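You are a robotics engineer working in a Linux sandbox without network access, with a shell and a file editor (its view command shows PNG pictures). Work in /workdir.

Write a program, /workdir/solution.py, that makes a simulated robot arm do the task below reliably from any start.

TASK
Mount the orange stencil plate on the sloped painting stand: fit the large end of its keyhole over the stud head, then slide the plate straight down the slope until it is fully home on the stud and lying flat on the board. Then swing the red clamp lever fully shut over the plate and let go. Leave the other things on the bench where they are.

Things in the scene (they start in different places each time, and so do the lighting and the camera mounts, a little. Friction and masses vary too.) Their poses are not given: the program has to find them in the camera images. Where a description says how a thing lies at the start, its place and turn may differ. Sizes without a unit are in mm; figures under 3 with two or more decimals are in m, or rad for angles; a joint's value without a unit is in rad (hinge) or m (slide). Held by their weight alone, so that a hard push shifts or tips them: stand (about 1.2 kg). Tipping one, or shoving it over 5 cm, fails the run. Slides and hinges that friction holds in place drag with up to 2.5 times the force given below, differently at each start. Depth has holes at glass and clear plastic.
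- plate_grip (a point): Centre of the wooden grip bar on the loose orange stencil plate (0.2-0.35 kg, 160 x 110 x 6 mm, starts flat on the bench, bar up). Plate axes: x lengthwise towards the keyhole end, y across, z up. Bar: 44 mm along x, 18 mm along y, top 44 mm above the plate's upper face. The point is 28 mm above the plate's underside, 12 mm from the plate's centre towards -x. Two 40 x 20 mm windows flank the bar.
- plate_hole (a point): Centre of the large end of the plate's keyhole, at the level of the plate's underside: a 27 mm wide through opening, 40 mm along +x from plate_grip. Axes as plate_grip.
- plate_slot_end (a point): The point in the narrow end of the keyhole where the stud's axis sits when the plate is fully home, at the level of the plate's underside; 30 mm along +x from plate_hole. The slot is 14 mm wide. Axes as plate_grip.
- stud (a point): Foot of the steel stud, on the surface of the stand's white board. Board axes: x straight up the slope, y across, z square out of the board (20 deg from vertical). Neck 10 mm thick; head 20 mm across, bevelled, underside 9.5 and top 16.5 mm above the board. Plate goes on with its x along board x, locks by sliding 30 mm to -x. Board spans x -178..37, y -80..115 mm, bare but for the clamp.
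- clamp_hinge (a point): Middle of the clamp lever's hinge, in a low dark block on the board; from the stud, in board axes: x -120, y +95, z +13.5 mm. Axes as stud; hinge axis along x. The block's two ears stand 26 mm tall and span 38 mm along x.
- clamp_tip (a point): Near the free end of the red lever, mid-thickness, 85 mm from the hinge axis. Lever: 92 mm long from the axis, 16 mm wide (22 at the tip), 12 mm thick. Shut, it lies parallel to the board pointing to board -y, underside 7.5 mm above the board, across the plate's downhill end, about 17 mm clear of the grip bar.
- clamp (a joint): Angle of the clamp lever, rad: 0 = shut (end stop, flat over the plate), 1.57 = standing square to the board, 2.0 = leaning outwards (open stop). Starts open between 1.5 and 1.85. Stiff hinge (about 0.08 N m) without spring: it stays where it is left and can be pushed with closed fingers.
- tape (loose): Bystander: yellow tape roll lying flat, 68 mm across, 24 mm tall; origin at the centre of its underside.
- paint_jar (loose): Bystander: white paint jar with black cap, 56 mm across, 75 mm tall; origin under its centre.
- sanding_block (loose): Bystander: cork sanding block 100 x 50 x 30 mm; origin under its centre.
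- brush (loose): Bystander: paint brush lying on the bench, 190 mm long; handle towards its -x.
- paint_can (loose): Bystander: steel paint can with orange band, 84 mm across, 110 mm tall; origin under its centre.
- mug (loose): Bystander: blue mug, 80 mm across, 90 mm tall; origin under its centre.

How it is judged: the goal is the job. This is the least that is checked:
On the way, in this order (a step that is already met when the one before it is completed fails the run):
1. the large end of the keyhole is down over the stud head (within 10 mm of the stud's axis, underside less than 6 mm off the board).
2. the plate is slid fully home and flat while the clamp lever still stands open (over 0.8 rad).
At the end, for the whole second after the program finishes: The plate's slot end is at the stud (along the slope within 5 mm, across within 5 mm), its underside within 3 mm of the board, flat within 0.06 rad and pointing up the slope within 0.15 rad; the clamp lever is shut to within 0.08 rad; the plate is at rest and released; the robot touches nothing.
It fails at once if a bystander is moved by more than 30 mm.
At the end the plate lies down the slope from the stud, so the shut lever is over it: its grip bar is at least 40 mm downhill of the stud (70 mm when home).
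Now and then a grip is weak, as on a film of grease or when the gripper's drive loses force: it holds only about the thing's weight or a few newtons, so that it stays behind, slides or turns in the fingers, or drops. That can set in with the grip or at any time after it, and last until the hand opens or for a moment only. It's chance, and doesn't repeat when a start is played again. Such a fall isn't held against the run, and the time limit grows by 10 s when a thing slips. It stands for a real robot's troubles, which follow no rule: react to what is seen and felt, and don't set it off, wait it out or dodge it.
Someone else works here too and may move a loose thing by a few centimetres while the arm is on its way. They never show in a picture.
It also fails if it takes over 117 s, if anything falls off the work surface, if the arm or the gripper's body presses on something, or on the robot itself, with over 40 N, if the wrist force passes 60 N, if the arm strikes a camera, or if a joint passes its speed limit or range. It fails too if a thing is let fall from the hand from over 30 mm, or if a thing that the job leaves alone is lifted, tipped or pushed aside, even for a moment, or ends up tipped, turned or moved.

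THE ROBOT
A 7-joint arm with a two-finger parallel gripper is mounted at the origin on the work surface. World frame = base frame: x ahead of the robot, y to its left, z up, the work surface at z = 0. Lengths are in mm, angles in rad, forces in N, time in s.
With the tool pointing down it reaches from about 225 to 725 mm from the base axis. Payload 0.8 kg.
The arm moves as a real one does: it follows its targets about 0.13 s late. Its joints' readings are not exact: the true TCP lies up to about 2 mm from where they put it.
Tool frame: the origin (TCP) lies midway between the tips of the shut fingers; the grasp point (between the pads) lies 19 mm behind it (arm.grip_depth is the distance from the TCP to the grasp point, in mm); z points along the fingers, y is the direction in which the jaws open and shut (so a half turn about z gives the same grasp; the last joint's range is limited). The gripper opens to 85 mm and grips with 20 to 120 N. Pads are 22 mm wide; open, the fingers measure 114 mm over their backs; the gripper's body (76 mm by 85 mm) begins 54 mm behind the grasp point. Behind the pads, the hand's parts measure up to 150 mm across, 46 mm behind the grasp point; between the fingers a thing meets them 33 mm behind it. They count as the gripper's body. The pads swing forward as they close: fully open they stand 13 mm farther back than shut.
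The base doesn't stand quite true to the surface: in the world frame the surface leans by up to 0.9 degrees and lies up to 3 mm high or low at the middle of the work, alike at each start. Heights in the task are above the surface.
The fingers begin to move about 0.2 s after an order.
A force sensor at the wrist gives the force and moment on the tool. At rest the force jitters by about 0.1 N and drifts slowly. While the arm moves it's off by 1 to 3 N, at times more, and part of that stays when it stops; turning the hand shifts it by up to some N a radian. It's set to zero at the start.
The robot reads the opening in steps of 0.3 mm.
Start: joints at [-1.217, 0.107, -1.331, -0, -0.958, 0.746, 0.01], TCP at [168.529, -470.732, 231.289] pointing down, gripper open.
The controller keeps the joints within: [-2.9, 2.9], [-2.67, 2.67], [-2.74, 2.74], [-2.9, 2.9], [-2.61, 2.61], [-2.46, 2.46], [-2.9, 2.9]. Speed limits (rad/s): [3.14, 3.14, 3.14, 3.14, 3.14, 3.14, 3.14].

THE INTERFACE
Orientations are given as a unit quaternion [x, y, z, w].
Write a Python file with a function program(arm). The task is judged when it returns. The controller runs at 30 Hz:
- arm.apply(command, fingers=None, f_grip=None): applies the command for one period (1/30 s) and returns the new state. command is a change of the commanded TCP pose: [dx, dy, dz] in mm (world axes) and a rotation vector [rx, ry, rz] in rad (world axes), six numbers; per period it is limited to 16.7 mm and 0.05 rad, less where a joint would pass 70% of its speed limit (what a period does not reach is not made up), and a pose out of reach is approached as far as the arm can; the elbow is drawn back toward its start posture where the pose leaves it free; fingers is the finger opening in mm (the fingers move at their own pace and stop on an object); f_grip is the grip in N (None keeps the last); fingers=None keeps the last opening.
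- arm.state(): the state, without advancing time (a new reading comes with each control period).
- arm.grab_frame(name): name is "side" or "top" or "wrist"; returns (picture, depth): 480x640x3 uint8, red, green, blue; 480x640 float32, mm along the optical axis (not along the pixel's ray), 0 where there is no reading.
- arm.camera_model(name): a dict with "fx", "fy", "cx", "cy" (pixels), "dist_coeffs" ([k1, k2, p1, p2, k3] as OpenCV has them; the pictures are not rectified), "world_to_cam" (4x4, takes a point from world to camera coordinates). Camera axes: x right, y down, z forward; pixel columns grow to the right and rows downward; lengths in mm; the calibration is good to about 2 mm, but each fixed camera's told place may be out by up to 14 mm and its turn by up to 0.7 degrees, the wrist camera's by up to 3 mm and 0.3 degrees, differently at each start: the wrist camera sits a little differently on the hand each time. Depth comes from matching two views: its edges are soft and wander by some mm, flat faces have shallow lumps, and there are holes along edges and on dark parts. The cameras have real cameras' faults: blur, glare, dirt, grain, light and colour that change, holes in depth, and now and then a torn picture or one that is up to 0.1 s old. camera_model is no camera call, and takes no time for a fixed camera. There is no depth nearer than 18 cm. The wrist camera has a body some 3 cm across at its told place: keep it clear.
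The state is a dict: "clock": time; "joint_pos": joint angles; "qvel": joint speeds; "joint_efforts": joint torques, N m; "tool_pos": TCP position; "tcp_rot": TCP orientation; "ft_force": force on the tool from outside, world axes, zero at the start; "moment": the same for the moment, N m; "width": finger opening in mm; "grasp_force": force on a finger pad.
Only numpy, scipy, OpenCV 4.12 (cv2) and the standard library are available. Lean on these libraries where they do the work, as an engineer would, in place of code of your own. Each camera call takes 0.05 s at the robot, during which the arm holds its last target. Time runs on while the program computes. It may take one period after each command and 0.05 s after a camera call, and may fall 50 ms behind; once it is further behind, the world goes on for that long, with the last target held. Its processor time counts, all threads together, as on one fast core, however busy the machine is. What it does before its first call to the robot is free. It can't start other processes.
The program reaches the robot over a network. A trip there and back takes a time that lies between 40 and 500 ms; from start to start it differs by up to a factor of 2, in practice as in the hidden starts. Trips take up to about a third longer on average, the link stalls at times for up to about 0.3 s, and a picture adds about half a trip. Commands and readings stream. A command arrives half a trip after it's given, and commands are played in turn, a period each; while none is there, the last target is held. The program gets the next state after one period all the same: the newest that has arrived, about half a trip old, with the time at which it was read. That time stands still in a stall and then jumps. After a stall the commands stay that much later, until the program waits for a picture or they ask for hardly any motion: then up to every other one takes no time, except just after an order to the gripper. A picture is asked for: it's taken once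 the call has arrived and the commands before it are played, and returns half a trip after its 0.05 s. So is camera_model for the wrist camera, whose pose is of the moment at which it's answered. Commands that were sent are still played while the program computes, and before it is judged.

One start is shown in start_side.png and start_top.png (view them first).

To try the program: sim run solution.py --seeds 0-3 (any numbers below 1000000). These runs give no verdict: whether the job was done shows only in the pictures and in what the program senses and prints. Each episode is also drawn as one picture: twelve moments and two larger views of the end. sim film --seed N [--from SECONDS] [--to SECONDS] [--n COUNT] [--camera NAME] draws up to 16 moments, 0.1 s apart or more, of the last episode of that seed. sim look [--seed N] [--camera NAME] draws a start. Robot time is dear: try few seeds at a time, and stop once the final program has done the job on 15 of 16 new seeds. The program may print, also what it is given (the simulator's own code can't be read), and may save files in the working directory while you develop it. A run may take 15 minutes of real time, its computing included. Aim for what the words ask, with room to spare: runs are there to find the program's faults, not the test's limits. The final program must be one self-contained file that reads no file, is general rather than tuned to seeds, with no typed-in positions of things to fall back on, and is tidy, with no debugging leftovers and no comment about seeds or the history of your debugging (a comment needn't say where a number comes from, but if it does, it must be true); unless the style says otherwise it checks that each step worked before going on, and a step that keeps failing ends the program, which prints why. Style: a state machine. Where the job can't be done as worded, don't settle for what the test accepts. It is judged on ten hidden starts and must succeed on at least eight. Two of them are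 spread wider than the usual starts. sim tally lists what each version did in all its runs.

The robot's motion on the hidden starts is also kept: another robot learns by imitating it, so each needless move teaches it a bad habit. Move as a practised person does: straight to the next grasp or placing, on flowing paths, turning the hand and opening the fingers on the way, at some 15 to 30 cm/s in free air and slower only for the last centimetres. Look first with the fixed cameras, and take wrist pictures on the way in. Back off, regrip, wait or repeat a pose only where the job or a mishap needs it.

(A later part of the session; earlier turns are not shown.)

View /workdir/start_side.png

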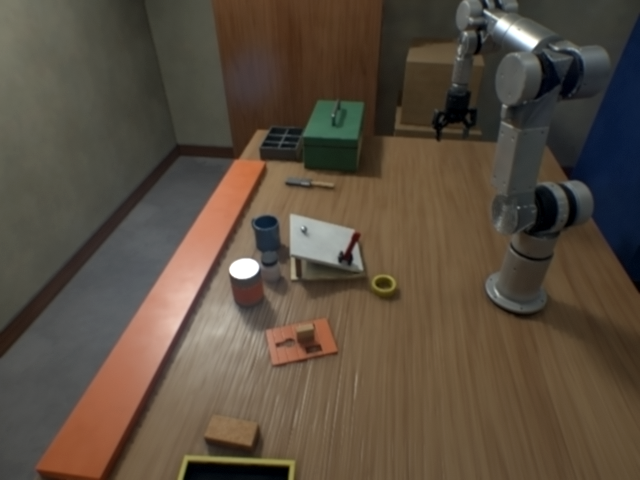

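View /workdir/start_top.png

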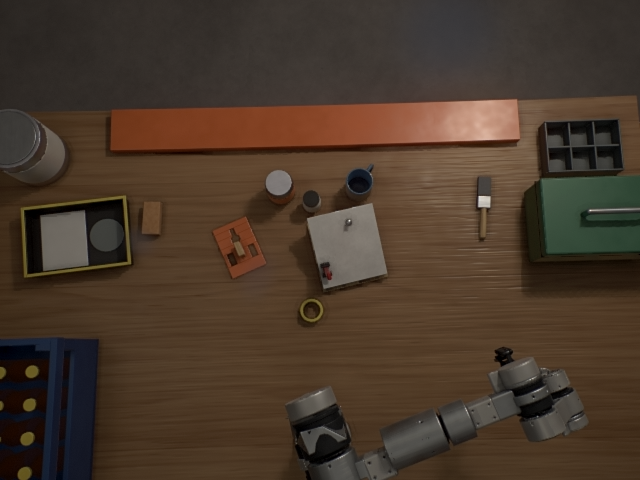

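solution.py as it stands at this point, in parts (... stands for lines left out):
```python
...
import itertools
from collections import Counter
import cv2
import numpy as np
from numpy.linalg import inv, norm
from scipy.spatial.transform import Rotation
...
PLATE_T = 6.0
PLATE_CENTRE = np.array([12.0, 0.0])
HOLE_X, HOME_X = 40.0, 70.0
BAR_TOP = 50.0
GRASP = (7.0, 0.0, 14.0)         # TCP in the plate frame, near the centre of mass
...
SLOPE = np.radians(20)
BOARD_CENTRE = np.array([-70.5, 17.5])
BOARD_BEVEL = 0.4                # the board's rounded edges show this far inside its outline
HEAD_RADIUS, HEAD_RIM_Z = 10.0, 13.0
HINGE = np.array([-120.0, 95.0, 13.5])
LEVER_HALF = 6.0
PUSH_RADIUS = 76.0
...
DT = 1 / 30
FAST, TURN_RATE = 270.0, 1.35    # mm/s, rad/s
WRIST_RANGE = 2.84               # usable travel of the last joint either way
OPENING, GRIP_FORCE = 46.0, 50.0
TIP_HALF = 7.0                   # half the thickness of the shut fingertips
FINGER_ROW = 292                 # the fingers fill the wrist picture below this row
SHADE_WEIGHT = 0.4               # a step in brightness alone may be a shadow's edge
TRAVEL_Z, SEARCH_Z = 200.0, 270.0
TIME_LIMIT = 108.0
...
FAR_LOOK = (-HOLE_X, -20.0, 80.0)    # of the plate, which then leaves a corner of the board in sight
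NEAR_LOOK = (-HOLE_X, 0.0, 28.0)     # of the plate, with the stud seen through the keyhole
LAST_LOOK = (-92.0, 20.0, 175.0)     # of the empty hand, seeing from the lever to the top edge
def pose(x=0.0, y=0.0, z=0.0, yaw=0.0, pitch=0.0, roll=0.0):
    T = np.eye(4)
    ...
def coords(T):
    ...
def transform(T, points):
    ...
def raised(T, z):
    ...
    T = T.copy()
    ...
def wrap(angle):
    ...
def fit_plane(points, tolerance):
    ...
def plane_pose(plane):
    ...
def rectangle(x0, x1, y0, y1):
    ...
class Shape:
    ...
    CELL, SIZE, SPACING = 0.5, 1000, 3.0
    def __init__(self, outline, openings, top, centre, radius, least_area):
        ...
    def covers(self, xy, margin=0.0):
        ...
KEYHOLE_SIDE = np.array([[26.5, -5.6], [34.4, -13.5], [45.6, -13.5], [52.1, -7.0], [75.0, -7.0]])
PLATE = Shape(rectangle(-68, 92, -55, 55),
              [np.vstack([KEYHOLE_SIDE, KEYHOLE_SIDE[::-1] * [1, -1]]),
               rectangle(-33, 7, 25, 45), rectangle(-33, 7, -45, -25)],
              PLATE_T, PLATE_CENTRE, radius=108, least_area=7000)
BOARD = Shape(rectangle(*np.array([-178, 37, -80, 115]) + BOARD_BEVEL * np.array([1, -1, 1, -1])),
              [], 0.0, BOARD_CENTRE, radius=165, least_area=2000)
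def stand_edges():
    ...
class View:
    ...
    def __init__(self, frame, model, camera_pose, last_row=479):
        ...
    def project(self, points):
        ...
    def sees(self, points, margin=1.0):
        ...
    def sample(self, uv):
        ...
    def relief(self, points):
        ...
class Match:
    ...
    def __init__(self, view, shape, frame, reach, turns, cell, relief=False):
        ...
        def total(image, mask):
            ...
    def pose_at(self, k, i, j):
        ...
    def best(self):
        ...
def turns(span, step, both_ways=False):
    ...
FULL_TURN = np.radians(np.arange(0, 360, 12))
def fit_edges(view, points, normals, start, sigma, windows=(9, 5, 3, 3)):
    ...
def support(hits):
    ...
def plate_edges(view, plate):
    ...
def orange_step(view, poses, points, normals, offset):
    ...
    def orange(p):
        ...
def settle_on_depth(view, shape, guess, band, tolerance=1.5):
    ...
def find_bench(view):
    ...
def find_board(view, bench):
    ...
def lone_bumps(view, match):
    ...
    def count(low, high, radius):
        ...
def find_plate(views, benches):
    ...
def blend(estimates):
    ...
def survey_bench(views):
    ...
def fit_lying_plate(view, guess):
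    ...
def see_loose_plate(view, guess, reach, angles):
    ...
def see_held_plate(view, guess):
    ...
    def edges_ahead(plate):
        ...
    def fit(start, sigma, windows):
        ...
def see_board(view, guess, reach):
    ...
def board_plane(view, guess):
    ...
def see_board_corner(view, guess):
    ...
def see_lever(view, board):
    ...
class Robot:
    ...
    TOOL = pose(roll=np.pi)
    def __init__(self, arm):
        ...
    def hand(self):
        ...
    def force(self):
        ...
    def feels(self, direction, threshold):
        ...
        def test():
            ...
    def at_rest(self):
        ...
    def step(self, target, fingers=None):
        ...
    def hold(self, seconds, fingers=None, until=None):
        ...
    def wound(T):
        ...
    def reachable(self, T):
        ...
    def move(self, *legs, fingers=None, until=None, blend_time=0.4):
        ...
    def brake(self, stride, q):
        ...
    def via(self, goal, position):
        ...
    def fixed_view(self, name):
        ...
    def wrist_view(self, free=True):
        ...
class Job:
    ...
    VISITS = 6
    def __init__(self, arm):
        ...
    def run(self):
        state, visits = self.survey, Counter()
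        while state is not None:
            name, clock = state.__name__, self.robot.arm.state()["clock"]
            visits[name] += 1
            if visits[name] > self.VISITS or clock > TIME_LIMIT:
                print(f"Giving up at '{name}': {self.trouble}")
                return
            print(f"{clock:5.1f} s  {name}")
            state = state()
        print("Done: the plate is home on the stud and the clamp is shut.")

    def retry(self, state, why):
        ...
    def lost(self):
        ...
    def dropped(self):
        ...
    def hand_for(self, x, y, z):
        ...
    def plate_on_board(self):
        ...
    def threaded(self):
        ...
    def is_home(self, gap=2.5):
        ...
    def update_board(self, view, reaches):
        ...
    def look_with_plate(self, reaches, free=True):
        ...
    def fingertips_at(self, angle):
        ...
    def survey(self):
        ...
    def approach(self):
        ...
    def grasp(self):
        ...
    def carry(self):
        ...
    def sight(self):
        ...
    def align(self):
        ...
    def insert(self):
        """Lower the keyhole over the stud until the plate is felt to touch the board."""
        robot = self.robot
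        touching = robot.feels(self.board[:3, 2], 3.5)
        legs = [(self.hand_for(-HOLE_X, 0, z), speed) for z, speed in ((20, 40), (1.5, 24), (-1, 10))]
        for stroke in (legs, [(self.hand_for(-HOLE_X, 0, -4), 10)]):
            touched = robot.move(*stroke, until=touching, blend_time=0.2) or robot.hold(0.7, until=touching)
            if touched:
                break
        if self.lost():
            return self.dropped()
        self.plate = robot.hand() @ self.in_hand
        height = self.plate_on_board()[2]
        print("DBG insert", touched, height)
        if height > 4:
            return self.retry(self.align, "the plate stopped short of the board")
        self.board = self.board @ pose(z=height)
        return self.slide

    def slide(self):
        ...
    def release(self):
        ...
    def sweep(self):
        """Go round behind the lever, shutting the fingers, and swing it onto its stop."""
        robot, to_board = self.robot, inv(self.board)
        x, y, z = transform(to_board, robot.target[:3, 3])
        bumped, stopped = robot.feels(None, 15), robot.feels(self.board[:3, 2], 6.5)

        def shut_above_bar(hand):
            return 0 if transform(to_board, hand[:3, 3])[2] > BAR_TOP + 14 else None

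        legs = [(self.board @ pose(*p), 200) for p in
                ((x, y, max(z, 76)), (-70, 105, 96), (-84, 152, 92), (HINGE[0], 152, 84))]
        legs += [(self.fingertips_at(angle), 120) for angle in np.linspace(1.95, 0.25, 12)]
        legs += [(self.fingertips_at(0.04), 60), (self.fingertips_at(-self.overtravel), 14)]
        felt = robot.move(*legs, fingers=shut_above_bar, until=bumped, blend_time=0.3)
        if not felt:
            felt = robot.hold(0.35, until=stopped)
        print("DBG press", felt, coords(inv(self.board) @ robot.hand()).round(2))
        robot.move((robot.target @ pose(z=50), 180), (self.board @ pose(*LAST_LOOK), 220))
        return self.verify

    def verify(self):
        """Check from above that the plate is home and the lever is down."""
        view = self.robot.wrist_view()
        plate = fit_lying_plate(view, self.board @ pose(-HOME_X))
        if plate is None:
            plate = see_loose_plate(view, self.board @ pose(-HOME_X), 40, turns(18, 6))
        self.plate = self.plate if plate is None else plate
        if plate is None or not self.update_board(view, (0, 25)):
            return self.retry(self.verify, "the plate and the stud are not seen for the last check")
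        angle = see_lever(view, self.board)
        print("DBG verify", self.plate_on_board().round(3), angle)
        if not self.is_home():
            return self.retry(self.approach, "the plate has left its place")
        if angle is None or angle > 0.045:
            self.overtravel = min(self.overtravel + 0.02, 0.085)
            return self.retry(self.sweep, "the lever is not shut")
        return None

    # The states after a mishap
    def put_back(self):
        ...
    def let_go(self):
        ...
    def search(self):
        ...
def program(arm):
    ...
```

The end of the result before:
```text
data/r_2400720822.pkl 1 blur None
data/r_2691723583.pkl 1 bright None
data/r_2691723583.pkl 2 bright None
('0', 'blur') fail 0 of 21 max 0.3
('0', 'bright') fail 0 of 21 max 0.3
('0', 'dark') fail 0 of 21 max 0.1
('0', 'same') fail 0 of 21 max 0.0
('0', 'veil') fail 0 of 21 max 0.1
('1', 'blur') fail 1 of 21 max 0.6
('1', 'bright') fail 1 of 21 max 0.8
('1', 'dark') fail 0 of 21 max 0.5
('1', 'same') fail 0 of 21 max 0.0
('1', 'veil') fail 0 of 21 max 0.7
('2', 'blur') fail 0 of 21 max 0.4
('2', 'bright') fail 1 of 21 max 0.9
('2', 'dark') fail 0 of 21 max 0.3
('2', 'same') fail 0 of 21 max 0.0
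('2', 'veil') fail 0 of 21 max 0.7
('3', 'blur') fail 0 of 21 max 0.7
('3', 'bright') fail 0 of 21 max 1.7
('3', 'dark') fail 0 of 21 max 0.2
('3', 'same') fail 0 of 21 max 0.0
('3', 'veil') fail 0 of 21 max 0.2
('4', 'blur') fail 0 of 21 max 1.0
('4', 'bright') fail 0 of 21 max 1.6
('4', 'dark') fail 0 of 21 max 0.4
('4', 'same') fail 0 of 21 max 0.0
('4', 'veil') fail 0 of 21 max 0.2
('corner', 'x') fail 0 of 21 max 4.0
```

```bash
cd /workdir; python3 - <<'E'
import re
s=open('solution.py').read()
def rep(a,b):
    global s
    assert s.count(a)==1,(s.count(a),a)
    s=s.replace(a,b)
s=re.sub(r' *print\("DBG.*\n','',s)
rep('''        felt = robot.move(*legs, fingers=shut_above_bar, until=bumped, blend_time=0.3)
        if not felt:
            felt = robot.hold(0.35, until=stopped)
''','''        if not robot.move(*legs, fingers=shut_above_bar, until=bumped, blend_time=0.3):
            robot.hold(0.35, until=stopped)
''')
rep('''            touched = robot.move(*stroke, until=touching, blend_time=0.2) or robot.hold(0.7, until=touching)
            if touched:
''','''            if robot.move(*stroke, until=touching, blend_time=0.2) or robot.hold(0.7, until=touching):
''')
rep('''        print("Done: the plate is home on the stud and the clamp is shut.")
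''','')
rep('''"the lever is not shut")
''','''"the lever is not shut")
        x, y, z = transform(inv(self.board) @ self.plate, [HOME_X, 0, 0])
        print(f"Done: slot end at ({x:.1f}, {y:.1f}, {z:.1f}) mm from the stud, lever at {angle:.3f} rad")
''')
open('solution.py','w').write(s)
E
cat solution.py; awk 'length>110' solution.py; python3 -m pyflakes solution.py
```

```text
"""Mount the stencil plate on the stud of the sloped stand, then shut the clamp.

Poses are 4x4 matrices in mm. The plate frame has its origin on the underside, below
the middle of the grip bar; the board frame has its origin at the stud's foot. The
"hand" frame is the tool frame turned half a turn about x, so that its z points up
like theirs. The wrist camera sits on the hand's +x side, where it sees the keyhole.
"""
import itertools
from collections import Counter

import cv2
import numpy as np
from numpy.linalg import inv, norm
from scipy.spatial.transform import Rotation

cv2.setNumThreads(1)

# Plate
PLATE_T = 6.0
PLATE_CENTRE = np.array([12.0, 0.0])
HOLE_X, HOME_X = 40.0, 70.0
BAR_TOP = 50.0
GRASP = (7.0, 0.0, 14.0)         # TCP in the plate frame, near the centre of mass

# Stand
SLOPE = np.radians(20)
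BOARD_CENTRE = np.array([-70.5, 17.5])
BOARD_BEVEL = 0.4                # the board's rounded edges show this far inside its outline
HEAD_RADIUS, HEAD_RIM_Z = 10.0, 13.0
HINGE = np.array([-120.0, 95.0, 13.5])
LEVER_HALF = 6.0
PUSH_RADIUS = 76.0

# Robot
DT = 1 / 30
FAST, TURN_RATE = 270.0, 1.35    # mm/s, rad/s
WRIST_RANGE = 2.84               # usable travel of the last joint either way
OPENING, GRIP_FORCE = 46.0, 50.0
TIP_HALF = 7.0                   # half the thickness of the shut fingertips
FINGER_ROW = 292                 # the fingers fill the wrist picture below this row
SHADE_WEIGHT = 0.4               # a step in brightness alone may be a shadow's edge
TRAVEL_Z, SEARCH_Z = 200.0, 270.0
TIME_LIMIT = 108.0

# Where the wrist pictures of the stand are taken, in the board frame
FAR_LOOK = (-HOLE_X, -20.0, 80.0)    # of the plate, which then leaves a corner of the board in sight
NEAR_LOOK = (-HOLE_X, 0.0, 28.0)     # of the plate, with the stud seen through the keyhole
LAST_LOOK = (-92.0, 20.0, 175.0)     # of the empty hand, seeing from the lever to the top edge


# ---------------------------------------------------------------- geometry

def pose(x=0.0, y=0.0, z=0.0, yaw=0.0, pitch=0.0, roll=0.0):
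    T = np.eye(4)
    T[:3, :3] = Rotation.from_euler("ZYX", [yaw, pitch, roll]).as_matrix()
    T[:3, 3] = x, y, z
    return T


def coords(T):
    """The arguments of pose() that give T."""
    return np.r_[T[:3, 3], Rotation.from_matrix(T[:3, :3]).as_euler("ZYX")]


def transform(T, points):
    return np.asarray(points) @ T[:3, :3].T + T[:3, 3]


def raised(T, z):
    """T at the world height z."""
    T = T.copy()
    T[2, 3] = z
    return T


def wrap(angle):
    return (angle + np.pi) % (2 * np.pi) - np.pi


def fit_plane(points, tolerance):
    """Robust fit of z = a x + b y + c. Returns (a, b, c) and the inlier mask."""
    A, z = np.c_[points[:, :2], np.ones(len(points))], points[:, 2]
    picks = np.random.default_rng(0).integers(len(z), size=(60, 3))
    trials = (np.linalg.pinv(A[picks]) @ z[picks][..., None])[..., 0]
    plane = trials[(np.abs(trials @ A.T - z) < tolerance).sum(1).argmax()]
    for _ in range(3):
        inliers = np.abs(A @ plane - z) < tolerance
        plane = np.linalg.lstsq(A[inliers], z[inliers], rcond=None)[0]
    return plane, inliers


def plane_pose(plane):
    """The frame nearest to the identity whose xy plane is the given plane."""
    return pose(z=plane[2], pitch=-np.arctan(plane[0]), roll=np.arctan(plane[1]))


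def rectangle(x0, x1, y0, y1):
    return np.array([[x0, y0], [x1, y0], [x1, y1], [x0, y1]], float)


class Shape:
    """A flat part: its top face as a raster and as edge points with outward normals."""

    CELL, SIZE, SPACING = 0.5, 1000, 3.0

    def __init__(self, outline, openings, top, centre, radius, least_area):
        self.top, self.centre = top, centre
        self.radius = radius             # of the surroundings that a match takes in
        self.least_area = least_area     # that a match needs to see for its full score
        face = np.zeros((self.SIZE, self.SIZE), np.uint8)
        points, normals, outer = [], [], []
        for polygon, sign in [(outline, 1)] + [(p, -1) for p in openings]:
            cells = np.round(polygon[:, ::-1] / self.CELL + self.SIZE / 2).astype(np.int32)
            cv2.fillPoly(face, [cells], int(sign > 0))
            for a, b in zip(polygon, np.roll(polygon, -1, 0)):
                count = max(int(norm(b - a) / self.SPACING), 2)
                along = (b - a) / norm(b - a)
                for u in np.linspace(1.5, norm(b - a) - 1.5, count + 2)[1:-1]:
                    points.append([*(a + u * along), top])
                    normals.append([sign * along[1], -sign * along[0], 0.0])
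                    outer.append(sign > 0)
        self.points, self.normals, self.outer = np.array(points), np.array(normals), np.array(outer)
        self.distance = self.CELL * (cv2.distanceTransform(1 - face, cv2.DIST_L2, 3)
                                     - cv2.distanceTransform(face, cv2.DIST_L2, 3))

    def covers(self, xy, margin=0.0):
        """Whether the points lie on the face, grown by the margin."""
        cell = np.clip(np.round(xy / self.CELL + self.SIZE / 2), 0, self.SIZE - 1).astype(int)
        return self.distance[cell[..., 0], cell[..., 1]] < margin


KEYHOLE_SIDE = np.array([[26.5, -5.6], [34.4, -13.5], [45.6, -13.5], [52.1, -7.0], [75.0, -7.0]])
PLATE = Shape(rectangle(-68, 92, -55, 55),
              [np.vstack([KEYHOLE_SIDE, KEYHOLE_SIDE[::-1] * [1, -1]]),
               rectangle(-33, 7, 25, 45), rectangle(-33, 7, -45, -25)],
              PLATE_T, PLATE_CENTRE, radius=108, least_area=7000)
BOARD = Shape(rectangle(*np.array([-178, 37, -80, 115]) + BOARD_BEVEL * np.array([1, -1, 1, -1])),
              [], 0.0, BOARD_CENTRE, radius=165, least_area=2000)


def stand_edges():
    """The rim of the stud's head and the board's edges, but for its low end by the base."""
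    angles = np.linspace(0, 2 * np.pi, 28, endpoint=False)
    outward = np.c_[np.cos(angles), np.sin(angles), 0 * angles]
    upper = BOARD.points[:, 0] > -100
    return (np.vstack([BOARD.points[upper], HEAD_RADIUS * outward + [0, 0, HEAD_RIM_Z]]),
            np.vstack([BOARD.normals[upper], outward]))


# ---------------------------------------------------------------- vision

class View:
    """One colour and depth picture with the pose of its camera."""

    def __init__(self, frame, model, camera_pose, last_row=479):
        self.rgb = cv2.GaussianBlur(frame[0].astype(np.float32), (0, 0), 0.8)
        self.depth = frame[1]
        self.K = np.array([[model["fx"], 0, model["cx"]], [0, model["fy"], model["cy"]], [0, 0, 1]])
        self.distortion = np.asarray(model["dist_coeffs"], float)
        self.eye, self.to_camera = camera_pose[:3, 3], inv(camera_pose)
        self.last_row = last_row
        self.screen = None       # pose of the plate, where it hides what lies behind it
        v, u = np.mgrid[0:480:3, 0:640:3]
        known = self.depth[v, u] > 0
        pixels = np.c_[u[known], v[known]].astype(np.float32)
        self.cloud = np.zeros((0, 3))
        if len(pixels):
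            rays = cv2.undistortPoints(pixels[:, None], self.K, self.distortion)[:, 0]
            d = self.depth[v, u][known, None]
            self.cloud = transform(camera_pose, np.c_[rays * d, d])

    def project(self, points):
        """Pixels of world points, by the radial lens model (fast for large grids)."""
        p = transform(self.to_camera, points)
        xy = p[..., :2] / np.maximum(p[..., 2:], 1.0)
        r2 = np.minimum((xy ** 2).sum(-1, keepdims=True), 2.0)
        k1, k2, _, _, k3 = self.distortion
        return xy * (1 + r2 * (k1 + r2 * (k2 + r2 * k3))) * self.K.diagonal()[:2] + self.K[:2, 2]

    def sees(self, points, margin=1.0):
        uv = self.project(points)
        seen = ((uv > 3) & (uv < [636, self.last_row - 3])).all(-1)
        if self.screen is not None:
            eye, p = transform(inv(self.screen), self.eye), transform(inv(self.screen), points)
            for z in (0.0, PLATE_T):
                share = (z - eye[2]) / np.minimum(p[..., 2:] - eye[2], -1.0)
                hit = eye[:2] + share * (p[..., :2] - eye[:2])
                seen &= ~(PLATE.covers(hit, margin) & (p[..., 2] < z))
        return seen

    def sample(self, uv):
        return cv2.remap(self.rgb, uv.astype(np.float32), None, cv2.INTER_LINEAR,
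                         borderMode=cv2.BORDER_REPLICATE)

    def relief(self, points):
        """How far the surface stands before a grid of points, within a plate's thickness."""
        depth = cv2.remap(cv2.medianBlur(self.depth, 3), self.project(points).astype(np.float32),
                          None, cv2.INTER_NEAREST)
        height = transform(self.to_camera, points)[..., 2] - depth
        known = depth > 0
        level = np.median(height[known]) if known.any() else 0.0
        return (known * np.clip(height - level, -PLATE_T, PLATE_T)).astype(np.float32)


class Match:
    """Scores of a shape over places and turns in the xy plane of a frame.

    The score is the share of the shape's mask that the best linear mix of the colour
    channels (and of depth, with relief) explains, whatever the colour of the light.
    """

    def __init__(self, view, shape, frame, reach, turns, cell, relief=False):
        self.shape, self.frame, self.turns = shape, frame, np.asarray(turns)
        n = int(shape.radius / cell)
        half = (np.broadcast_to(reach, 2) / cell).astype(int)
        xs, ys = (np.arange(-h - n, h + n + 1) * cell + c for h, c in zip(half, shape.centre))
        self.xs, self.ys = xs[n:-n], ys[n:-n]
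        grid = np.stack(np.meshgrid(xs, ys, [shape.top], indexing="ij"), -1)[:, :, 0]
        grid = transform(frame, grid)
        seen = view.sees(grid).astype(np.float32)
        colour = view.sample(view.project(grid))
        if relief:
            colour = np.dstack([colour, 5 * view.relief(grid)])
        colour = (colour - colour.mean((0, 1))) * seen[..., None]
        channels = cv2.split(colour)
        offsets = np.stack(np.mgrid[-n:n + 1, -n:n + 1], -1) * cell
        disc = (norm(offsets, axis=-1) <= shape.radius).astype(np.float32)

        def total(image, mask):
            return cv2.matchTemplate(image, mask, cv2.TM_CCORR)

        area = np.maximum(total(seen, disc), 1.0)
        mean = np.stack([total(c, disc) / area for c in channels], -1)
        covariance = np.empty(mean.shape + (len(channels),), np.float32)
        for i, j in itertools.combinations_with_replacement(range(len(channels)), 2):
            covariance[..., i, j] = covariance[..., j, i] = (
                total(channels[i] * channels[j], disc) / area - mean[..., i] * mean[..., j])
        whiten = inv(covariance + 6.0 * np.eye(len(channels), dtype=np.float32))
        scores = []
        for turn in self.turns:
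            c, s = np.cos(turn), np.sin(turn)
            mask = shape.covers(offsets @ [[c, -s], [s, c]] + shape.centre) * disc
            share = np.clip(total(seen, mask) / area, 0, 1)
            d = np.stack([total(ch, mask) / area for ch in channels], -1) - mean * share[..., None]
            explained = np.einsum("xyi,xyij,xyj->xy", d, whiten, d)
            in_sight = np.minimum(share, 1 - share) * area * cell ** 2
            scores.append(np.clip(in_sight / shape.least_area, 0, 1) * explained / np.maximum(share * (1 - share), 1e-3))
        self.scores = np.array(scores)

    def pose_at(self, k, i, j):
        return (self.frame @ pose(self.xs[i], self.ys[j], yaw=self.turns[k])
                @ pose(*-self.shape.centre))

    def best(self):
        index = np.unravel_index(self.scores.argmax(), self.scores.shape)
        return self.pose_at(*index), float(self.scores[index])


def turns(span, step, both_ways=False):
    angles = np.radians(np.arange(-span, span + step / 2, step))
    return np.r_[angles, angles + np.pi] if both_ways else angles


FULL_TURN = np.radians(np.arange(0, 360, 12))


def fit_edges(view, points, normals, start, sigma, windows=(9, 5, 3, 3)):
    """Fit a pose to the picture's edges, held near the start by sigma (mm and rad).

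    Returns the pose and, for each model point, 1 where an edge lies on it, 0 where
    none does, and NaN where it is out of sight or washed out.
    """
    delta, prior = np.zeros(6), 1 / np.asarray(sigma, float) ** 2
    hits = np.full(len(points), np.nan)
    for window in windows:
        T = start @ pose(*delta)
        used = view.sees(transform(T, points))
        if used.sum() < 8:
            break
        p, n = points[used], normals[used]
        uv = view.project(transform(T, p))
        along = view.project(transform(T, p + np.cross([0, 0, 0.5], n))) - uv
        along /= norm(along, axis=1, keepdims=True)
        across = along[:, ::-1] * [1, -1]
        span = max(window, 5)
        steps = np.arange(-span - 1, span + 1.1, 0.5)
        line = uv[:, None] + steps[:, None] * across[:, None]
        profile = sum(view.sample(line + k * along[:, None]) for k in (-1.5, 0, 1.5)) / 3
        gradient, colour = profile[:, 2:] - profile[:, :-2], profile[:, 1:-1] + 2
        shading = (gradient * colour).sum(-1, keepdims=True) * colour / (colour ** 2).sum(-1, keepdims=True)
        slope = norm(gradient, axis=-1)
        contrast = norm(gradient - (1 - SHADE_WEIGHT) * shading, axis=-1)
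        steps = steps[1:-1]
        peak = (slope[:, 1:-1] >= slope[:, :-2]) & (slope[:, 1:-1] >= slope[:, 2:])
        merit = peak * contrast[:, 1:-1] * np.exp(-0.5 * (steps[1:-1] / span) ** 2)
        k, rows = merit.argmax(1) + 1, np.arange(len(p))
        a, b, c = (slope[rows, k + j] for j in (-1, 0, 1))
        offset = steps[k] + np.clip(0.25 * (a - c) / np.minimum(a - 2 * b + c, -1e-6), -0.5, 0.5)
        strength = np.clip((merit.max(1) - 0.6) / 1.5, 0, 1)
        J = np.stack([((view.project(transform(start @ pose(*(delta + e)), p)) - uv) * across).sum(1)
                      for e in 1e-3 * np.eye(6)], 1) / 1e-3
        change = np.zeros(6)
        for scale in (window / 2, window / 3, window / 4, window / 5):
            w = strength / (1 + ((offset - J @ change) / scale) ** 2) ** 2
            change = np.linalg.solve((J.T * w) @ J + np.diag(prior), (J.T * w) @ offset - prior * delta)
        delta = delta + change
        hits[:] = np.nan
        hit = (np.abs(offset - J @ change) < 1.2) & (strength > 0.2)
        hits[used] = np.where(~hit & (profile.min((1, 2)) > 215), np.nan, hit)
    return start @ pose(*delta), hits


def support(hits):
    """The share of the visible model points that lie on an edge."""
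    return np.nansum(hits) / max(np.isfinite(hits).sum(), 12)


def plate_edges(view, plate):
    """The plate's edges as this camera sees them.

    Where a side wall shows, the outline is at the wall's foot; an opening's edge is left out.
    """
    eye = transform(inv(plate), view.eye)
    facing = ((eye - PLATE.points) * PLATE.normals).sum(1) / eye[2]
    points = PLATE.points - np.outer(PLATE.outer & (facing > 0), [0, 0, PLATE_T])
    clear = PLATE.outer | (facing < 0.06)
    return points[clear], PLATE.normals[clear]
< truncated lines 328-647 >
....target
        self.board = self.plate = None
        self.picked_from = None  # where the plate first lay on the bench
        self.in_hand = None      # the plate's pose in the hand frame
        self.overtravel = 0.045  # rad past the lever's stop, to make up for the camera's error
        self.trouble = "out of time"

    def run(self):
        state, visits = self.survey, Counter()
        while state is not None:
            name, clock = state.__name__, self.robot.arm.state()["clock"]
            visits[name] += 1
            if visits[name] > self.VISITS or clock > TIME_LIMIT:
                print(f"Giving up at '{name}': {self.trouble}")
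                return
            print(f"{clock:5.1f} s  {name}")
            state = state()

    def retry(self, state, why):
        self.trouble = why
        print(f"         {why}")
        return state

    # Checks and helpers

    def lost(self):
        return self.robot.state["width"] < 12

    def dropped(self):
        return self.retry(self.let_go, "the plate slipped out of the fingers")

    def hand_for(self, x, y, z):
        """The hand's pose that puts the held plate's origin at this point of the board."""
        return self.board @ pose(x, y, z) @ inv(self.in_hand)

    def plate_on_board(self):
        return coords(inv(self.board) @ self.plate)

    def threaded(self):
        """Whether the plate lies on the board with the stud through its keyhole."""
        x, y, z = transform(inv(self.plate), self.board[:3, 3])
        return HOLE_X - 9 < x < HOME_X + 5 and abs(y) < 9 and abs(z) < 6

    def is_home(self, gap=2.5):
        x, y, z, yaw, pitch, roll = coords(inv(self.board) @ self.plate @ pose(HOME_X))
        return (abs(x) < 2.3 and abs(y) < 3 and abs(z) < gap
                and abs(yaw) < 0.08 and np.hypot(pitch, roll) < 0.04)

    def update_board(self, view, reaches):
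        """Measure the board past the plate. True if it is seen."""
        view.screen = self.plate
        for reach in reaches:
            board = see_board(view, self.board, reach)
            if board is not None:
                break
        else:
            board = see_board_corner(view, self.board)
        if board is not None:
            self.board = board
        return board is not None

    def look_with_plate(self, reaches, free=True):
        """Measure the held plate and the board in one picture. True if both are seen."""
        for _ in range(2):
            view = self.robot.wrist_view(free)
            if self.lost():
                break
            hand = self.robot.hand()
            plate = see_held_plate(view, hand @ self.in_hand)
            if plate is not None:
                self.plate, self.in_hand = plate, inv(hand) @ plate
                if self.update_board(view, reaches):
                    return True
        return False

    def fingertips_at(self, angle):
        """The hand's pose with the shut fingertips on the lever's back at this angle."""
        c, s = np.cos(angle), np.sin(angle)
        return self.board @ pose(*(HINGE + [0, LEVER_HALF * s - PUSH_RADIUS * c + TIP_HALF,
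                                            LEVER_HALF * c + PUSH_RADIUS * s]))

    # The states of the job

    def survey(self):
        """Find the stand and the plate with the fixed cameras."""
        board, plate = survey_bench([self.robot.fixed_view(name) for name in ("top", "side")])
        if self.in_hand is None:
            self.board = board
        if self.board is None or plate is None:
            if norm(self.robot.target[:3, 3] - self.parked[:3, 3]) > 100:
                self.robot.move((raised(self.parked, SEARCH_Z), FAST))
            return self.retry(self.survey, "the fixed cameras do not show the plate and the stand")
        self.plate = plate
        return self.approach

    def approach(self):
        """Go to just above the plate and measure it with the wrist camera."""
        robot = self.robot
        goal = robot.reachable(self.plate @ pose(-8, 0, 92))
        back = robot.target[:3, 3] - goal[:3, 3]
        legs = [(goal, FAST)]
        if norm(back[:2]) > 90:
            corner = goal[:3, 3] + 50 * back / norm(back[:2])
            corner[2] = max(TRAVEL_Z, goal[2, 3] + 30)
            legs.insert(0, (robot.via(goal, corner), FAST))
        robot.move(*legs, fingers=OPENING, blend_time=0.55)
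        for reach, angles in ((70, turns(30, 6, True)), (100, FULL_TURN)):
            view = robot.wrist_view()
            plate = see_loose_plate(view, self.plate, reach, angles)
            if plate is not None:
                break
        else:
            return self.retry(self.search, "the plate is not where it was expected")
        self.plate = plate
        if plate[2, 3] > 30 and self.update_board(view, (45,)) and self.is_home():
            return self.sweep
        change = robot.wound(robot.reachable(plate)) - robot.wound(robot.target)
        if abs(change[3]) > 0.7 or norm(change[:2]) > 75:
            return self.retry(self.approach, "the plate lies otherwise than expected")
        return self.grasp

    def grasp(self):
        """Come down astride the bar and close on it."""
        robot = self.robot
        goal = robot.reachable(self.plate @ pose(*GRASP))
        above = goal @ pose(z=BAR_TOP + 14 - GRASP[2])
        blocked = robot.feels(goal[:3, 2], 10)
        if robot.move((above, 150), (goal @ pose(z=10), 110), (goal, 50), until=blocked, blend_time=0.3):
            robot.move((above @ pose(z=20), 150))
            return self.retry(self.approach, "the fingers met something on the way down")
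        robot.hold(2.0, fingers=0, until=lambda: self.lost() or (
            robot.state["grasp_force"] > 10 and robot.state["width"] < 20))
        if not 14 < robot.state["width"] < 23:
            robot.hold(0.4, fingers=OPENING)
            robot.move((above @ pose(z=20), 150))
            return self.retry(self.approach, "the fingers did not close on the bar")
        x, _, z, _, pitch, _ = coords(inv(robot.hand()) @ self.plate)
        self.in_hand = pose(x, 0, z, pitch=pitch)
        if self.picked_from is None:
            self.picked_from = robot.hand() @ self.in_hand
        if self.threaded():
            self.board = self.board @ pose(z=self.plate_on_board()[2])
            return self.slide
        return self.carry

    def carry(self):
        """Lift the plate and bring it over the stand, clear of the open lever."""
        robot, start = self.robot, self.robot.target
        past_lever = self.plate_on_board()[1] > -150
        height = max(TRAVEL_Z + 20 if past_lever else 170, start[2, 3] + 40)
        legs = [(start @ pose(z=20), 150), (raised(start, height), FAST)]
        if past_lever:
            legs.append((self.hand_for(-HOLE_X, 20, 130), FAST))
        legs.append((self.hand_for(*FAR_LOOK), FAST))
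        return self.dropped() if robot.move(*legs, until=self.lost, blend_time=0.55) else self.sight

    def sight(self):
        """Measure the stand, and how the plate sits in the fingers."""
        for look_again in (False, True):
            if look_again:
                self.robot.move((self.robot.target @ pose(-10, -30, 15), 150))
            if self.look_with_plate((45,)):
                if abs(coords(self.in_hand)[4]) > 0.5:
                    return self.retry(self.put_back, "the plate has swung too far in the fingers")
                return self.align
            if self.lost():
                return self.dropped()
        return self.retry(self.put_back, "the held plate or the board is not seen")

    def align(self):
        """Bring the keyhole just above the stud and measure again from close by."""
        if self.robot.move((self.hand_for(*NEAR_LOOK), 150), until=self.lost):
            return self.dropped()
        if not self.look_with_plate((0, 25)):
            if self.lost():
                return self.dropped()
            self.robot.move((self.robot.target @ pose(z=25), 100), (self.hand_for(*FAR_LOOK), 150))
            return self.retry(self.sight, "the stud is not seen below the keyhole")
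        if self.threaded():
            return self.slide
        x, y, z, *angles = coords(inv(self.board) @ self.plate @ pose(HOLE_X))
        if np.hypot(x, y) > 6 or z < 20 or norm(angles) > 0.08:
            return self.retry(self.align, "the plate has shifted in the fingers")
        return self.insert

    def insert(self):
        """Lower the keyhole over the stud until the plate is felt to touch the board."""
        robot = self.robot
        touching = robot.feels(self.board[:3, 2], 3.5)
        legs = [(self.hand_for(-HOLE_X, 0, z), speed) for z, speed in ((20, 40), (1.5, 24), (-1, 10))]
        for stroke in (legs, [(self.hand_for(-HOLE_X, 0, -4), 10)]):
            if robot.move(*stroke, until=touching, blend_time=0.2) or robot.hold(0.7, until=touching):
                break
        if self.lost():
            return self.dropped()
        self.plate = robot.hand() @ self.in_hand
        height = self.plate_on_board()[2]
        if height > 4:
            return self.retry(self.align, "the plate stopped short of the board")
        self.board = self.board @ pose(z=height)
        return self.slide

    def slide(self):
        """Slide the plate down the slope until the slot's end meets the stud."""
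        robot = self.robot
        x = self.plate_on_board()[0]
        legs = [(self.hand_for(x, 0, 0.2), 20), (self.hand_for(min(x, -HOME_X + 3), 0, 0.2), 35),
                (self.hand_for(-HOME_X - 1.0, 0, 0.2), 12)]
        if robot.move(*legs, until=robot.feels(self.board[:3, 0], 7), blend_time=0.2):
            robot.move((robot.hand(), 60), blend_time=0.1)
        seen = self.look_with_plate((0, 25), free=False)
        if not seen:
            return self.retry(self.let_go, "the plate is not seen in the fingers")
        if self.is_home(gap=3.5):
            return self.release
        if self.threaded():
            return self.retry(self.slide, "the plate is not fully home")
        robot.move((robot.target @ pose(z=25), 80))
        return self.retry(self.align, "the plate is not on the stud")

    def release(self):
        if self.robot.hold(1.5, fingers=OPENING - 8, until=lambda: self.robot.state["width"] > 20):
            return self.sweep
        return self.retry(self.release, "the fingers do not open")

    def sweep(self):
        """Go round behind the lever, shutting the fingers, and swing it onto its stop."""
        robot, to_board = self.robot, inv(self.board)
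        x, y, z = transform(to_board, robot.target[:3, 3])
        bumped, stopped = robot.feels(None, 15), robot.feels(self.board[:3, 2], 6.5)

        def shut_above_bar(hand):
            return 0 if transform(to_board, hand[:3, 3])[2] > BAR_TOP + 14 else None

        legs = [(self.board @ pose(*p), 200) for p in
                ((x, y, max(z, 76)), (-70, 105, 96), (-84, 152, 92), (HINGE[0], 152, 84))]
        legs += [(self.fingertips_at(angle), 120) for angle in np.linspace(1.95, 0.25, 12)]
        legs += [(self.fingertips_at(0.04), 60), (self.fingertips_at(-self.overtravel), 14)]
        if not robot.move(*legs, fingers=shut_above_bar, until=bumped, blend_time=0.3):
            robot.hold(0.35, until=stopped)
        robot.move((robot.target @ pose(z=50), 180), (self.board @ pose(*LAST_LOOK), 220))
        return self.verify

    def verify(self):
        """Check from above that the plate is home and the lever is down."""
        view = self.robot.wrist_view()
        plate = fit_lying_plate(view, self.board @ pose(-HOME_X))
        if plate is None:
            plate = see_loose_plate(view, self.board @ pose(-HOME_X), 40, turns(18, 6))
        self.plate = self.plate if plate is None else plate
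        if plate is None or not self.update_board(view, (0, 25)):
            return self.retry(self.verify, "the plate and the stud are not seen for the last check")
        angle = see_lever(view, self.board)
        if not self.is_home():
            return self.retry(self.approach, "the plate has left its place")
        if angle is None or angle > 0.045:
            self.overtravel = min(self.overtravel + 0.02, 0.085)
            return self.retry(self.sweep, "the lever is not shut")
        x, y, z = transform(inv(self.board) @ self.plate, [HOME_X, 0, 0])
        print(f"Done: slot end at ({x:.1f}, {y:.1f}, {z:.1f}) mm from the stud, lever at {angle:.3f} rad")
        return None

    # The states after a mishap

    def put_back(self):
        """Set a badly held plate down where it lay, to take it afresh."""
        robot = self.robot
        goal = robot.reachable(self.picked_from @ inv(self.in_hand))
        height = TRAVEL_Z + 30
        if not robot.move((raised(robot.target, height), FAST), (raised(goal, height), FAST),
                          (raised(goal, goal[2, 3] + 50), 200), until=self.lost):
            robot.hold(0.5)
            robot.move((raised(goal, goal[2, 3] - 2), 15), until=robot.feels(np.array([0, 0, 1]), 4))
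        return self.let_go

    def let_go(self):
        """Open the fingers and look for the plate again: close by if it cannot have gone far."""
        robot = self.robot
        below = robot.hand() @ self.in_hand
        robot.hold(1.0, fingers=OPENING, until=lambda: self.lost() or robot.state["width"] > 25)
        x, y, z = transform(inv(self.board), below[:3, 3])
        if norm(below[:2, 3] - self.picked_from[:2, 3]) < 30:
            self.plate = self.picked_from
        elif abs(x + 55) < 25 and abs(y) < 10 and z < 40:
            self.plate = self.board @ pose(x)
        else:
            self.plate = self.board @ pose(-95) if np.hypot(x + 70, y) < 120 else below
            return self.search
        clearance = 80 - transform(inv(self.plate), robot.target[:3, 3])[2]
        if clearance > 0:
            robot.move((robot.target @ pose(z=clearance), 150), fingers=OPENING)
        return self.approach

    def search(self):
        """Look down from higher up for the plate, on the bench or on the board."""
        robot = self.robot
        x, y, _, yaw, _, _ = coords(self.plate)
        goal = robot.reachable(pose(x, y, 0, yaw) @ pose(-25, 0, SEARCH_Z))
        robot.move((raised(robot.target, max(robot.target[2, 3] + 20, TRAVEL_Z)), 200), (goal, 200),
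                   fingers=OPENING)
        view = robot.wrist_view()
        for guess, reach in ((pose(x, y, 0, yaw), 220), (self.board @ pose(-100, 15), 130)):
            plate = see_loose_plate(view, guess, reach, FULL_TURN)
            if plate is not None:
                self.plate = plate
                return self.approach
        return self.retry(self.survey, "the plate is not seen below the hand")


def program(arm):
    Job(arm).run()
            scores.append(np.clip(in_sight / shape.least_area, 0, 1) * explained / np.maximum(share * (1 - share), 1e-3))
    return np.clip((orange(points - offset * normals) - orange(points + offset * normals)) / 0.15, -1, 1).mean(1)
```

```bash
cd /workdir; python3 - <<'E'
s=open('solution.py').read()
def rep(a,b):
    global s
    assert s.count(a)==1,(s.count(a),a)
    s=s.replace(a,b)
def between(a,b,new):
    global s
    i=s.index(a);j=s.index(b,i);s=s[:i]+new+s[j:]
rep('''            scores.append(np.clip(in_sight / shape.least_area, 0, 1) * explained / np.maximum(share * (1 - share), 1e-3))''','''            weight = np.clip(in_sight / shape.least_area, 0, 1)
            scores.append(weight * explained / np.maximum(share * (1 - share), 1e-3))''')
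rep('''    return np.clip((orange(points - offset * normals) - orange(points + offset * normals)) / 0.15, -1, 1).mean(1)''','''    step = orange(points - offset * normals) - orange(points + offset * normals)
    return np.clip(step / 0.15, -1, 1).mean(1)''')
rep("reach, turns, cell, relief=False):\n        self.shape, self.frame, self.turns = shape, frame, np.asarray(turns)","reach, angles, cell, relief=False):\n        self.shape, self.frame, self.angles = shape, frame, angles")
rep("for turn in self.turns:\n            c, s = np.cos(turn), np.sin(turn)","for angle in self.angles:\n            c, s = np.cos(angle), np.sin(angle)")
rep("self.turns[k]","self.angles[k]")
rep('''FINGER_ROW = 292                 # the fingers fill the wrist picture below this row
SHADE_WEIGHT = 0.4               # a step in brightness alone may be a shadow's edge
''','')
rep('''# Where the wrist pictures''','''# Vision
FINGER_ROW = 292                 # the fingers fill the wrist picture below this row
SHADE_WEIGHT = 0.4               # a step in brightness alone may be a shadow's edge
FULL_TURN = np.radians(np.arange(0, 360, 12))

# Where the wrist pictures''')
between("FULL_TURN = np.radians(np.arange(0, 360, 12))\n\n\ndef fit_edges","def fit_edges",'''def locate_edges(view, uv, along, across, span):
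    """Look for an edge within span pixels across each point.

    Returns its offset in pixels, its strength (0..1) and whether the place is washed out.
    """
    steps = np.arange(-span - 1, span + 1.1, 0.5)
    line = uv[:, None] + steps[:, None] * across[:, None]
    profile = sum(view.sample(line + k * along[:, None]) for k in (-1.5, 0, 1.5)) / 3
    steps, gradient, colour = steps[1:-1], profile[:, 2:] - profile[:, :-2], profile[:, 1:-1] + 2
    shading = (gradient * colour).sum(-1, keepdims=True) * colour / (colour ** 2).sum(-1, keepdims=True)
    slope = norm(gradient, axis=-1)
    contrast = norm(gradient - (1 - SHADE_WEIGHT) * shading, axis=-1)
    peak = (slope[:, 1:-1] >= slope[:, :-2]) & (slope[:, 1:-1] >= slope[:, 2:])
    merit = peak * contrast[:, 1:-1] * np.exp(-0.5 * (steps[1:-1] / span) ** 2)
    k, rows = merit.argmax(1) + 1, np.arange(len(uv))
    a, b, c = (slope[rows, k + j] for j in (-1, 0, 1))
    offset = steps[k] + np.clip(0.25 * (a - c) / np.minimum(a - 2 * b + c, -1e-6), -0.5, 0.5)
    return offset, np.clip((merit.max(1) - 0.6) / 1.5, 0, 1), profile.min((1, 2)) > 215


''')
between("        span = max(window, 5)\n","        J = np.stack","        offset, strength, washed_out = locate_edges(view, uv, along, across, max(window, 5))\n")
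rep("~hit & (profile.min((1, 2)) > 215)","~hit & washed_out")
rep('''both_ways=False):
''','''both_ways=False):
    """Angles in rad within a span in degrees; both ways, also those half a turn from them."""
''')
rep('''    def release(self):
''','''    def release(self):
        """Open the fingers clear of the bar."""
''')
rep('''        seen = self.look_with_plate((0, 25), free=False)
        if not seen:
''','''        if not self.look_with_plate((0, 25), free=False):
''')
rep('''                print(f"Giving up at '{name}': {self.trouble}")''','''                why = "out of time" if clock > TIME_LIMIT else self.trouble
                print(f"Giving up at '{name}': {why}")''')
rep('self.trouble = "out of time"','self.trouble = None      # why a step last had to be repeated')
open('solution.py','w').write(s)
E
OMP_NUM_THREADS=1 python3 stress.py | head -8; sim run solution.py --seeds 100-115 > final.txt; grep -vE ' s  (survey|approach|grasp|carry|sight|align|insert|slide|release|sweep|verify)$|printed' final.txt | sed 's/(forces smoothed.*limit)//'
```

```text
data/r_2400720822.pkl 1 blur None
data/r_2691723583.pkl 1 bright None
data/r_2691723583.pkl 2 bright None
('0', 'blur') fail 0 of 21 max 0.3
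('0', 'bright') fail 0 of 21 max 0.3
('0', 'dark') fail 0 of 21 max 0.1
('0', 'same') fail 0 of 21 max 0.0
('0', 'veil') fail 0 of 21 max 0.1
seed 100: ran (25.25 s, 0.47 s of it while the program computed)
  peaks : {'wrist_N': 10.0, 'joint_speed': 0.22}
    Done: slot end at (-0.3, -0.3, 0.3) mm from the stud, lever at 0.004 rad
seed 101: ran (23.17 s, 0.44 s of it while the program computed)
  peaks : {'wrist_N': 13.73, 'joint_speed': 0.38}
    Done: slot end at (-0.0, -0.2, 0.9) mm from the stud, lever at 0.014 rad
seed 102: ran (23.43 s, 0.52 s of it while the program computed)
  peaks : {'wrist_N': 23.74, 'joint_speed': 0.42}; upsets: ['plate was moved 26 mm at 3.4 s']
    Done: slot end at (-0.4, -0.6, -0.1) mm from the stud, lever at -0.006 rad
seed 103: ran (28.09 s, 0.46 s of it while the program computed)
  peaks : {'wrist_N': 10.1, 'joint_speed': 0.57}; upsets: ['plate was moved 18 mm at 5.5 s']
    Done: slot end at (-0.3, -0.1, -0.5) mm from the stud, lever at -0.004 rad
seed 104: ran (23.27 s, 0.48 s of it while the program computed)
  peaks : {'wrist_N': 11.31, 'joint_speed': 0.23}
    Done: slot end at (-0.3, 0.6, 0.0) mm from the stud, lever at -0.002 rad
seed 105: ran (25.15 s, 0.44 s of it while the program computed)
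  peaks : {'wrist_N': 11.31, 'joint_speed': 0.37}; upsets: ['plate was moved 29 mm at 4.0 s']
    Done: slot end at (-0.7, -1.2, 0.8) mm from the stud, lever at 0.015 rad
seed 106: ran (25.74 s, 0.49 s of it while the program computed)
  peaks : {'wrist_N': 9.91, 'joint_speed': 0.7}
    Done: slot end at (-0.2, -0.5, 0.2) mm from the stud, lever at 0.001 rad
seed 107: ran (22.33 s, 0.42 s of it while the program computed)
  peaks : {'wrist_N': 22.28, 'joint_speed': 0.22}
    Done: slot end at (-0.3, 0.4, 0.3) mm from the stud, lever at -0.002 rad
seed 108: ran (22.51 s, 0.53 s of it while the program computed)
  peaks : {'wrist_N': 16.7, 'joint_speed': 0.46}; upsets: ['plate was moved 27 mm at 2.7 s']
    Done: slot end at (-0.4, -0.0, 2.0) mm from the stud, lever at 0.031 rad
seed 109: ran (26.05 s, 0.61 s of it while the program computed)
  peaks : {'wrist_N': 17.01, 'joint_speed': 0.57}
    Done: slot end at (-0.1, -0.5, 0.3) mm from the stud, lever at 0.006 rad
seed 110: ran (25.9 s, 0.5 s of it while the program computed)
  peaks : {'wrist_N': 8.53, 'joint_speed': 0.37}
    Done: slot end at (-0.5, -0.3, 1.0) mm from the stud, lever at 0.016 rad
seed 111: ran (24.21 s, 0.49 s of it while the program computed)
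  peaks : {'wrist_N': 10.79, 'joint_speed': 0.63}
             the plate is not fully home
             the plate is not fully home
             the plate is not fully home
             the plate is not fully home
             the plate is not fully home
             the plate is not fully home
    Giving up at 'slide': the plate is not fully home
seed 112: ran (24.08 s, 0.47 s of it while the program computed)
  peaks : {'wrist_N': 11.19, 'joint_speed': 0.7}
    Done: slot end at (-0.6, 1.2, 1.5) mm from the stud, lever at 0.023 rad
seed 113: ran (21.72 s, 0.44 s of it while the program computed)
  peaks : {'wrist_N': 14.36, 'joint_speed': 0.54}
    Done: slot end at (-0.2, -0.8, 0.4) mm from the stud, lever at 0.004 rad
seed 114: ran (24.37 s, 0.48 s of it while the program computed)
  peaks : {'wrist_N': 18.93, 'joint_speed': 0.32}
    Done: slot end at (-0.4, 0.2, -0.3) mm from the stud, lever at -0.005 rad
seed 115: ran (24.32 s, 0.58 s of it while the program computed)
  peaks : {'wrist_N': 19.03, 'joint_speed': 0.26}
    Done: slot end at (-0.3, -0.1, 0.5) mm from the stud, lever at 0.011 rad
seed 100 drawn, picture: /workdir/pics/film_55_100.png
seed 101 drawn, picture: /workdir/pics/film_55_101.png
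seed 102 drawn, picture: /workdir/pics/film_55_102.png
seed 103 drawn, picture: /workdir/pics/film_55_103.png
seed 104 drawn, picture: /workdir/pics/film_55_104.png
seed 105 drawn, picture: /workdir/pics/film_55_105.png
seed 106 drawn, picture: /workdir/pics/film_55_106.png
seed 107 drawn, picture: /workdir/pics/film_55_107.png
seed 108 drawn, picture: /workdir/pics/film_55_108.png
seed 109 drawn, picture: /workdir/pics/film_55_109.png
seed 110 drawn, picture: /workdir/pics/film_55_110.png
seed 111 drawn, picture: /workdir/pics/film_55_111.png
seed 112 drawn, picture: /workdir/pics/film_55_112.png
seed 113 drawn, picture: /workdir/pics/film_55_113.png
seed 114 drawn, picture: /workdir/pics/film_55_114.png
seed 115 drawn, picture: /workdir/pics/film_55_115.png
16 run
```

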